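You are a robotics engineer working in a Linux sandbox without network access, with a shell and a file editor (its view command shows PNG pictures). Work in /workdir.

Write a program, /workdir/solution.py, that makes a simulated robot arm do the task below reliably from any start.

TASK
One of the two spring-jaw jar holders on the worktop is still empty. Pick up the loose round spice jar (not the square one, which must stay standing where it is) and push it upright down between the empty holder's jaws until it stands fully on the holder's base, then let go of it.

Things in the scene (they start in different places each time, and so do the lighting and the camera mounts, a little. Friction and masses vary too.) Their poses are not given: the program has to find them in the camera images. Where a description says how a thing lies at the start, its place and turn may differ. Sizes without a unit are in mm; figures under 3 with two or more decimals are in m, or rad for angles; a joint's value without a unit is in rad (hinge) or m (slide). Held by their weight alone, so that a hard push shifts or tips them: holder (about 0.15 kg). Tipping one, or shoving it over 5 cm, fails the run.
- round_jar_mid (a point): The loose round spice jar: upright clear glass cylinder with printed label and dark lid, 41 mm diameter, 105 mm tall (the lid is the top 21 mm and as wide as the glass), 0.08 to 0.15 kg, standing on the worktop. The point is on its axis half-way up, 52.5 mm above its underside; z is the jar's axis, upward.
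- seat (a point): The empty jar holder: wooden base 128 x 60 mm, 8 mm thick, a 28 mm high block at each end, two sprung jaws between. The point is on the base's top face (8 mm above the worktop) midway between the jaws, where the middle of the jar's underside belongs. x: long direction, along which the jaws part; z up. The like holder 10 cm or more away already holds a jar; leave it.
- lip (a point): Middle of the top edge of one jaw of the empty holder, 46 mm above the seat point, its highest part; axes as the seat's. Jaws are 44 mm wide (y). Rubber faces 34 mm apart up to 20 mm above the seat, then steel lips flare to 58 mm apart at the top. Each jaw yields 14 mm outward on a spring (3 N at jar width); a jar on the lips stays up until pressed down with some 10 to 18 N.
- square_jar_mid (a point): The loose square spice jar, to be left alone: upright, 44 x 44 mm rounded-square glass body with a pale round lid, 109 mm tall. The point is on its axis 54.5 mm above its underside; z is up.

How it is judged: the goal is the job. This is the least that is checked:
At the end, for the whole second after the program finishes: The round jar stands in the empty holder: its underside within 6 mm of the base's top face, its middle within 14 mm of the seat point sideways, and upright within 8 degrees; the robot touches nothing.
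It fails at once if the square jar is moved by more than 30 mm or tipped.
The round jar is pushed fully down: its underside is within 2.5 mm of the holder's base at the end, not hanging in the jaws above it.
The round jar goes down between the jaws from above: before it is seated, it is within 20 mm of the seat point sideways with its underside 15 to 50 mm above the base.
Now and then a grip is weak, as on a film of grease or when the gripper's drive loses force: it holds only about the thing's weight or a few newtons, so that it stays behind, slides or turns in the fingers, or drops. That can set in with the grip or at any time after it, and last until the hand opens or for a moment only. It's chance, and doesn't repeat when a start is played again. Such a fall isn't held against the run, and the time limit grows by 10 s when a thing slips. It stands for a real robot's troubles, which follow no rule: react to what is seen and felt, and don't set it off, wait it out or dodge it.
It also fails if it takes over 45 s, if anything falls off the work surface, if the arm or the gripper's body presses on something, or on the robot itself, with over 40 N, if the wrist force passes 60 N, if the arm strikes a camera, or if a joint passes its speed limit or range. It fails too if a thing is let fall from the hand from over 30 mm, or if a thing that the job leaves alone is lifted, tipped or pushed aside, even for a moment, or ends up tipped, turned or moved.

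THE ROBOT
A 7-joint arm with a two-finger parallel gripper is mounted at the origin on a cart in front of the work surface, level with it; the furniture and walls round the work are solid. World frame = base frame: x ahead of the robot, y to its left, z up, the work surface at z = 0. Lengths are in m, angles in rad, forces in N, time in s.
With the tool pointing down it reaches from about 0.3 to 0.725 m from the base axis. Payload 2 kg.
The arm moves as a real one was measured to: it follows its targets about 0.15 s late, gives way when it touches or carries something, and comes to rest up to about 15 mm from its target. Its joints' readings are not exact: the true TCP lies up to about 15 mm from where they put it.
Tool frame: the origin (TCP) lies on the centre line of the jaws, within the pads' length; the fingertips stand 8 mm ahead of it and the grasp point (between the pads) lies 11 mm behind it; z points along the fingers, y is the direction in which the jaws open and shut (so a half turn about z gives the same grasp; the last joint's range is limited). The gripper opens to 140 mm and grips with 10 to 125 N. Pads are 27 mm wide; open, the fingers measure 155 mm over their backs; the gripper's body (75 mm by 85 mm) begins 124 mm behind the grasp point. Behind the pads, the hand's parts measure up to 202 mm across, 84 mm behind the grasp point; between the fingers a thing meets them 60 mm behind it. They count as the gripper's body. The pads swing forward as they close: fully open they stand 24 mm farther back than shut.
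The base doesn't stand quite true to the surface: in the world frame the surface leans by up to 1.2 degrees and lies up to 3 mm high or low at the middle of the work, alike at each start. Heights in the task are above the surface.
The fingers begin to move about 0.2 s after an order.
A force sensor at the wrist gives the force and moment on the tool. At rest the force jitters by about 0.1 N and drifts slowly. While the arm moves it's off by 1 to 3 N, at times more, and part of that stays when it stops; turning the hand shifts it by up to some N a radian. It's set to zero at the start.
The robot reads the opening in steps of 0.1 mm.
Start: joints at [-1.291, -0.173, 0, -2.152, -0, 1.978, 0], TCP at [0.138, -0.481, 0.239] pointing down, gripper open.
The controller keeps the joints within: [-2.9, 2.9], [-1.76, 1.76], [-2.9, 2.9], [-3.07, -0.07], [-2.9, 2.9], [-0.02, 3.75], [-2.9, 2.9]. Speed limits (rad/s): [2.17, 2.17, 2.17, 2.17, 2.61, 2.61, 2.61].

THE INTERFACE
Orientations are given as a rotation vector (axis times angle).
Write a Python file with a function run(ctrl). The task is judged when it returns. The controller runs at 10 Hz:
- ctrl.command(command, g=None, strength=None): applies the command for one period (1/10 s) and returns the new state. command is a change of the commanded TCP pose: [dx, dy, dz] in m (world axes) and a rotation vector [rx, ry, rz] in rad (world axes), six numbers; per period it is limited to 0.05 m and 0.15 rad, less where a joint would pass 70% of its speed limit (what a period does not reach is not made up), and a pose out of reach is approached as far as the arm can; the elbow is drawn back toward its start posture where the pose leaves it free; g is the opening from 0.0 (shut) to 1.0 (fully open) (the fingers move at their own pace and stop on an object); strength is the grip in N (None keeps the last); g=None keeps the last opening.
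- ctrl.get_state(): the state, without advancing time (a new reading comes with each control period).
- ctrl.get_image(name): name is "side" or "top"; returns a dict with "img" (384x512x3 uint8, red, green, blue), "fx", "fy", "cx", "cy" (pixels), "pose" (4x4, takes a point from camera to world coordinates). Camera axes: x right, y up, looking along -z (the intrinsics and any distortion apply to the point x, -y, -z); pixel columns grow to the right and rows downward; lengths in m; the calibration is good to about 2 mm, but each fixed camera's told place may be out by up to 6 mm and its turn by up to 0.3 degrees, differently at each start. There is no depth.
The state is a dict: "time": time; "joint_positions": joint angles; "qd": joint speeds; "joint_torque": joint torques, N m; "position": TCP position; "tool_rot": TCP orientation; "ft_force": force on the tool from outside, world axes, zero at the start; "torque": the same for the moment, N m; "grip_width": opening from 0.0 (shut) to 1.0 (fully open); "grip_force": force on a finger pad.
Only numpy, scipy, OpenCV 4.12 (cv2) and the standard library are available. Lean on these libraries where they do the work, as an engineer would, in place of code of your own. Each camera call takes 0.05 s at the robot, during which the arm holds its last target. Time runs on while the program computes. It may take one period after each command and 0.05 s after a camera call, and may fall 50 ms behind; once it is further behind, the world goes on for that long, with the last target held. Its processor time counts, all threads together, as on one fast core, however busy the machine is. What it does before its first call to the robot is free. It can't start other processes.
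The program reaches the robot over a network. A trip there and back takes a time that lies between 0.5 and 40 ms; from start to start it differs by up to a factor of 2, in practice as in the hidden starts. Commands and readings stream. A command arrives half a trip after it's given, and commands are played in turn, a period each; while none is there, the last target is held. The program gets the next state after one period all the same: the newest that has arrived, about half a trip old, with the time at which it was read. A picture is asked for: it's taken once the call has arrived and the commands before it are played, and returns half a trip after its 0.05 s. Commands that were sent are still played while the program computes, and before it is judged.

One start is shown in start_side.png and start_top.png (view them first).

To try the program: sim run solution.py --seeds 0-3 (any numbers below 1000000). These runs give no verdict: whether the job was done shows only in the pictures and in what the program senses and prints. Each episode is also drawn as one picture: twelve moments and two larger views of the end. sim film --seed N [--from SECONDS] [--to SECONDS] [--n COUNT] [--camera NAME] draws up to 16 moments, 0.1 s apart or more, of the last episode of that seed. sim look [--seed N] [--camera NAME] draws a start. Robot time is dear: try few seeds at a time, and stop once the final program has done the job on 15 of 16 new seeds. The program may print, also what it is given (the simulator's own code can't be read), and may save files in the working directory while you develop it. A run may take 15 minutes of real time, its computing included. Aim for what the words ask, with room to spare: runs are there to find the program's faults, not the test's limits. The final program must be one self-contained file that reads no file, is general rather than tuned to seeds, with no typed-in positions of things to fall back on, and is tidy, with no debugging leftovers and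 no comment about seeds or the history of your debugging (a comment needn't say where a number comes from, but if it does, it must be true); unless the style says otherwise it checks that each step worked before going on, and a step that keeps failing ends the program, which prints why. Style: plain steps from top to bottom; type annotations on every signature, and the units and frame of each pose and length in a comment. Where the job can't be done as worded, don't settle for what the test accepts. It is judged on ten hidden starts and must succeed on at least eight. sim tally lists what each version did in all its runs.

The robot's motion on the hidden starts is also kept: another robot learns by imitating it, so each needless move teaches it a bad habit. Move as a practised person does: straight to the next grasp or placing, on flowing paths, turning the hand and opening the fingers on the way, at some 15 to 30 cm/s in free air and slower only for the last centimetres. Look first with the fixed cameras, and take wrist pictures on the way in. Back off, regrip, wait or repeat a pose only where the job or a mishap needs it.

View /workdir/start_side.png

View /workdir/start_top.png

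```bash
cd /workdir; ls -la; sim --help; sim run --help; sim look --help; sim film --help; nproc; python3 -V
```

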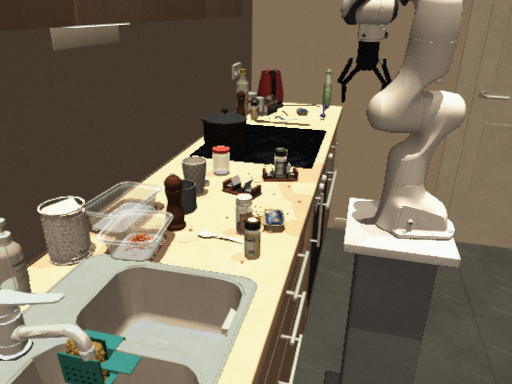

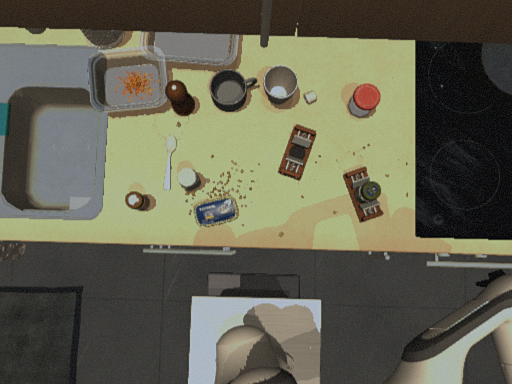

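```text
total 652
drwxr-xr-x  3 agent agent   4096 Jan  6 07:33 .
drwxr-xr-x 23 root  root    4096 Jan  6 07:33 ..
drwxr-xr-x  2 agent agent   4096 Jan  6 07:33 pics
-rw-r--r--  1 agent agent 299454 Jan  1  1970 start_side.png
-rw-r--r--  1 agent agent 348304 Jan  1  1970 start_top.png
usage: sim [-h] {run,look,film,tally} ...

positional arguments:
  {run,look,film,tally}

options:
  -h, --help            show this help message and exit
usage: sim run [-h] [--seeds SEEDS] [--film] program

positional arguments:
  program

options:
  -h, --help     show this help message and exit
  --seeds SEEDS
  --film
usage: sim look [-h] [--seed SEED] [--camera CAMERA]

options:
  -h, --help       show this help message and exit
  --seed SEED
  --camera CAMERA
usage: sim film [-h] [--seed SEED] [--from START] [--to STOP] [--n N]
                [--camera CAMERA]

options:
  -h, --help       show this help message and exit
  --seed SEED
  --from START
  --to STOP
  --n N
  --camera CAMERA
4
Python 3.13.15
```

```bash
cd /workdir; mkdir -p data; cat > grab.py <<'E'
import pickle, numpy as np, os, time
def run(ctrl):
    d={n:ctrl.get_image(n) for n in ("top","side")}
    d['s']=ctrl.get_state()
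    d['top2']=ctrl.get_image('top')
    k=len(os.listdir('data'))
    pickle.dump(d,open(f'data/g{k}.pkl','wb'))
    np.set_printoptions(precision=4,suppress=True)
    print(k)
    if k<2:
      for n in ("top","side"):
        print({a:b for a,b in d[n].items() if a!='img'})
      print(d['s'])
E
sim run grab.py --seeds 0-3; ls data pics; sim look --seed 0 --camera wrist; sim tally
```

```text
seed 0: ran (1.45 s)
  peaks (forces smoothed over 0.04 s; joint_speed as a share of its limit): {'wrist_N': 0.05, 'joint_speed': 0.0}
  printed:
    1
    {'fx': 560.9425860562559, 'fy': 560.9425860562559, 'cx': 254.57360208437993, 'cy': 183.82495311658968, 'pose': array([[ 0.0027,  0.9935, -0.114 ,  0.2786],
           [-1.    ,  0.0016, -0.0097,  0.0182],
           [-0.0094,  0.1141,  0.9934,  1.3717],
           [ 0.    ,  0.    ,  0.    ,  1.    ]])}
    {'fx': 428.7788817965256, 'fy': 428.7788817965256, 'cx': 257.9999499956019, 'cy': 190.29028650388497, 'pose': array([[-0.9705,  0.0763, -0.2286,  0.1047],
           [-0.24  , -0.394 ,  0.8872,  1.1859],
           [-0.0224,  0.9159,  0.4007,  0.5983],
           [ 0.    ,  0.    ,  0.    ,  1.    ]])}
    {'time': 0.1, 'joint_positions': array([-1.291 , -0.1743,  0.    , -2.1535,  0.    ,  1.9784,  0.    ]), 'qd': array([ 0.0011,  0.0029,  0.0016, -0.0001,  0.0013, -0.0004,  0.0007]), 'joint_torque': array([ -0.2629, -25.2288,  -0.5058,  24.1533,   0.6492,   2.6247,
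             0.0384]), 'position': array([ 0.1379, -0.4799,  0.2388]), 'tool_rot': array([-2.5091,  1.8896,  0.001 ]), 'ft_force': array([-0.0312, -0.1777,  0.0763]), 'torque': array([-0.0035, -0.0094,  0.0077]), 'grip_force': 0.0, 'grip_width': 0.9995999999999998}
seed 1: ran (1.45 s)
  peaks (forces smoothed over 0.04 s; joint_speed as a share of its limit): {'wrist_N': 0.05, 'joint_speed': 0.0}
  printed:
    0
    {'fx': 560.9425860562559, 'fy': 560.9425860562559, 'cx': 254.57360208437993, 'cy': 183.82495311658968, 'pose': array([[-0.0193,  0.9958, -0.0895,  0.2784],
           [-0.9998, -0.0197, -0.0046,  0.0076],
           [-0.0064,  0.0894,  0.996 ,  1.367 ],
           [ 0.    ,  0.    ,  0.    ,  1.    ]])}
    {'fx': 428.7788817965256, 'fy': 428.7788817965256, 'cx': 257.9999499956019, 'cy': 190.29028650388497, 'pose': array([[-0.9745,  0.0793, -0.2097,  0.1221],
           [-0.2236, -0.4118,  0.8834,  1.1906],
           [-0.0163,  0.9078,  0.4191,  0.6217],
           [ 0.    ,  0.    ,  0.    ,  1.    ]])}
    {'time': 0.1, 'joint_positions': array([-1.291 , -0.1743,  0.    , -2.1535,  0.    ,  1.9784,  0.    ]), 'qd': array([ 0.0002,  0.0006, -0.0003,  0.0011, -0.0004,  0.0012,  0.0001]), 'joint_torque': array([ -0.2583, -25.2264,  -0.5056,  24.1491,   0.6496,   2.6209,
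             0.0336]), 'position': array([ 0.1379, -0.4799,  0.2388]), 'tool_rot': array([-2.5091,  1.8896,  0.0011]), 'ft_force': array([ 0.2289, -0.0476,  0.0676]), 'torque': array([-0.0071, -0.0114, -0.006 ]), 'grip_force': 0.0, 'grip_width': 0.9995999999999998}
seed 2: ran (1.45 s)
  peaks (forces smoothed over 0.04 s; joint_speed as a share of its limit): {'wrist_N': 0.05, 'joint_speed': 0.0}
  printed:
    3
seed 3: ran (1.45 s)
  peaks (forces smoothed over 0.04 s; joint_speed as a share of its limit): {'wrist_N': 0.05, 'joint_speed': 0.0}
  printed:
    2
4 run
data:
g0.pkl
g1.pkl
g2.pkl
g3.pkl

pics:
version 1, grab.py: 4 runs, on seeds 0-3; peak wrist force 0 N, highest fall 0 mm, largest shift of a thing to be left alone 0 mm
The program as it stands hasn't run.
refused: cameras: side, top
```

```bash
cd /workdir; cat > v.py <<'E'
import pickle,cv2,sys,numpy as np
for k in range(4):
    d=pickle.load(open(f'data/g{k}.pkl','rb'))
    t=cv2.resize(d['top']['img'][20:260,80:440],None,fx=3,fy=3,interpolation=cv2.INTER_CUBIC)
    s=cv2.resize(d['side']['img'][100:280,130:340],None,fx=4,fy=4,interpolation=cv2.INTER_CUBIC)
    cv2.imwrite(f'v{k}.png',np.hstack([t,s])[...,::-1])
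    print((d['top']['img'].astype(float)-d['top2']['img']).std(), np.abs(d['top']['pose']-d['top2']['pose']).max())
E
python3 v.py
```

View /workdir/v0.png

View /workdir/v1.png

View /workdir/v2.png

View /workdir/v3.png

```text
4.677156010794428 0.0
4.5871696136578315 0.0
4.6072483709671195 0.0
4.646518802240795 0.0
```

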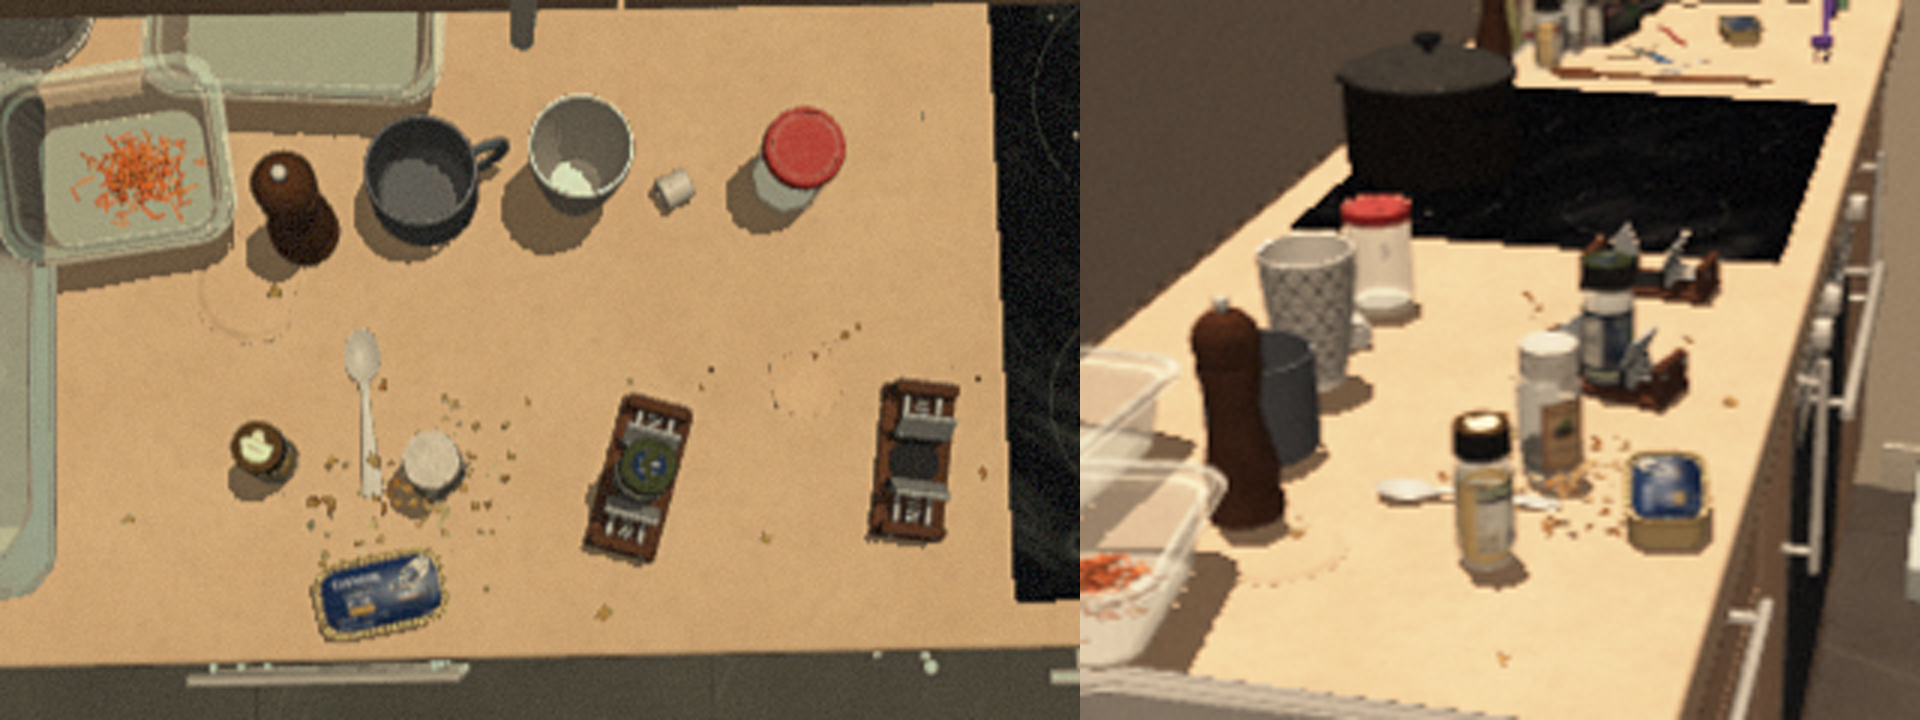

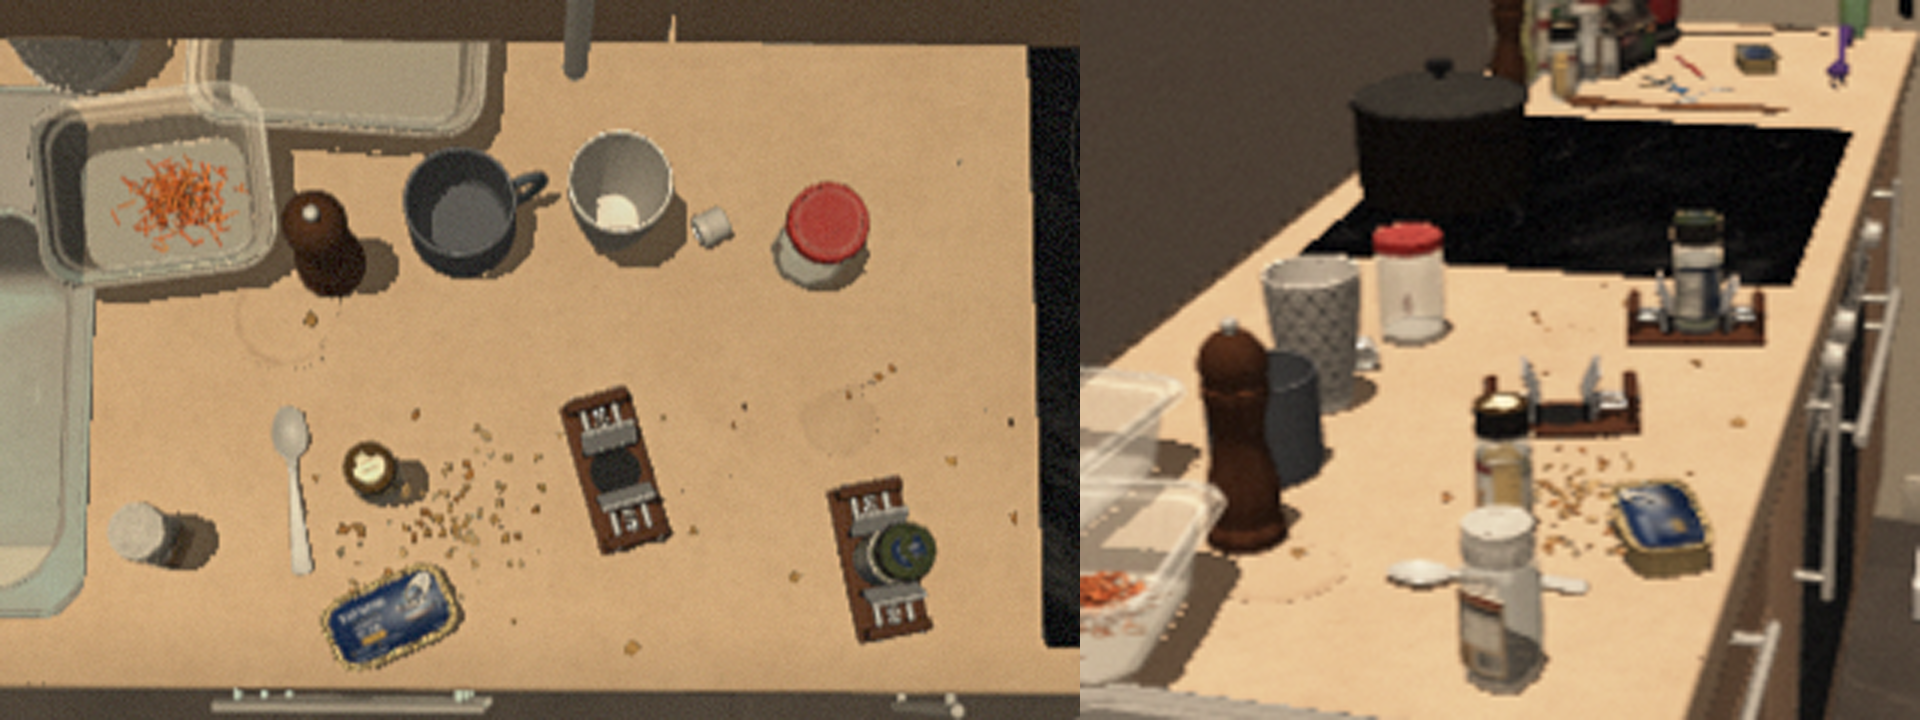

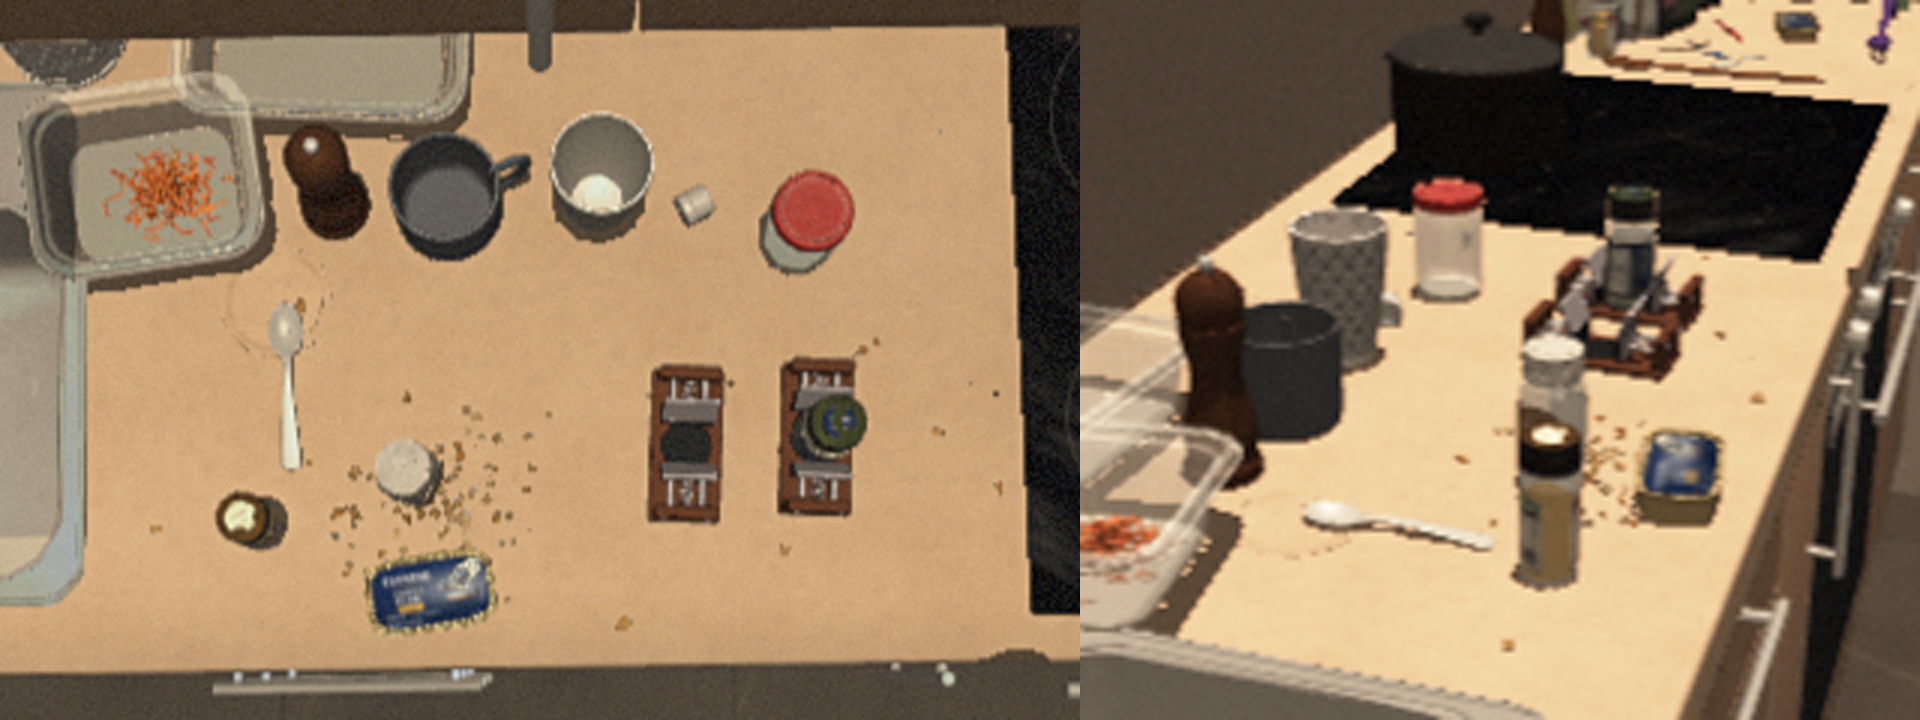

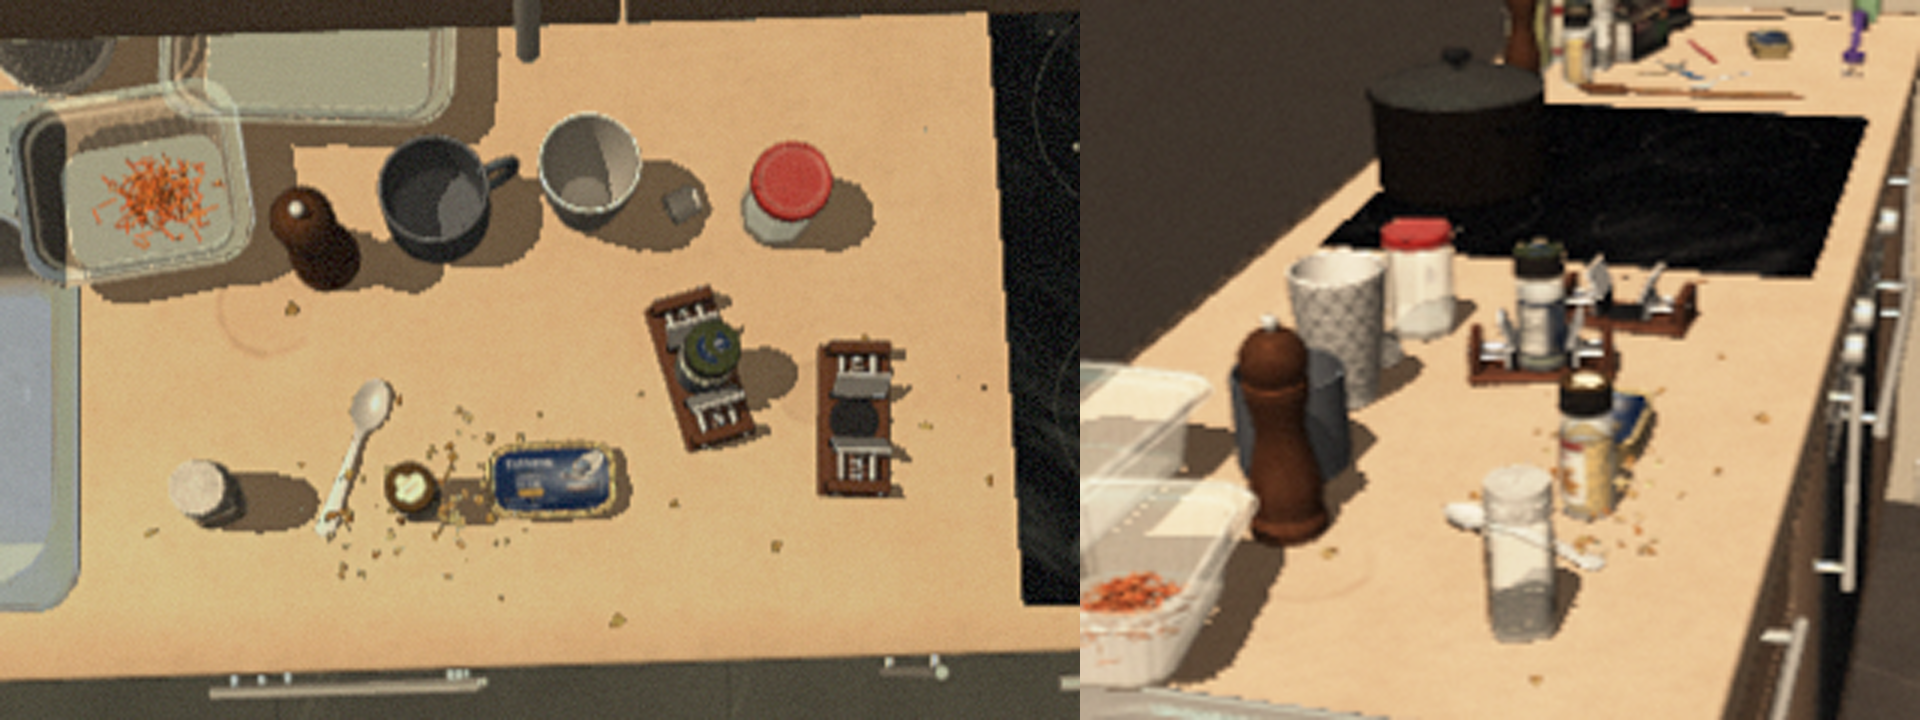

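```bash
cd /workdir; time sim look --seed 4 --camera top; sim look --seed 5; ls -la pics .
```

```text
picture: /workdir/pics/look_2.png
picture: /workdir/pics/look_3.png
.:
total 7332
drwxr-xr-x  4 agent agent    4096 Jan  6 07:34 .
drwxr-xr-x 23 root  root     4096 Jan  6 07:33 ..
drwxr-xr-x  2 agent agent    4096 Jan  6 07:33 data
-rw-r--r--  1 agent agent     429 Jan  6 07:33 grab.py
drwxr-xr-x  2 agent agent    4096 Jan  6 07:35 pics
-rw-r--r--  1 agent agent  299454 Jan  1  1970 start_side.png
-rw-r--r--  1 agent agent  348304 Jan  1  1970 start_top.png
-rw-r--r--  1 agent agent     463 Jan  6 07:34 v.py
-rw-r--r--  1 agent agent 1700592 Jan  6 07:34 v0.png
-rw-r--r--  1 agent agent 1705218 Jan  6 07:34 v1.png
-rw-r--r--  1 agent agent 1697453 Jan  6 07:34 v2.png
-rw-r--r--  1 agent agent 1715791 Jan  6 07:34 v3.png

pics:
total 640
drwxr-xr-x 2 agent agent   4096 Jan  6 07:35 .
drwxr-xr-x 4 agent agent   4096 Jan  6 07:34 ..
-rw-r--r-- 1 agent agent 344818 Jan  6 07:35 look_2.png
-rw-r--r-- 1 agent agent 295423 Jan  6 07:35 look_3.png

real	0m3.969s
user	0m0.028s
sys	0m0.012s
```

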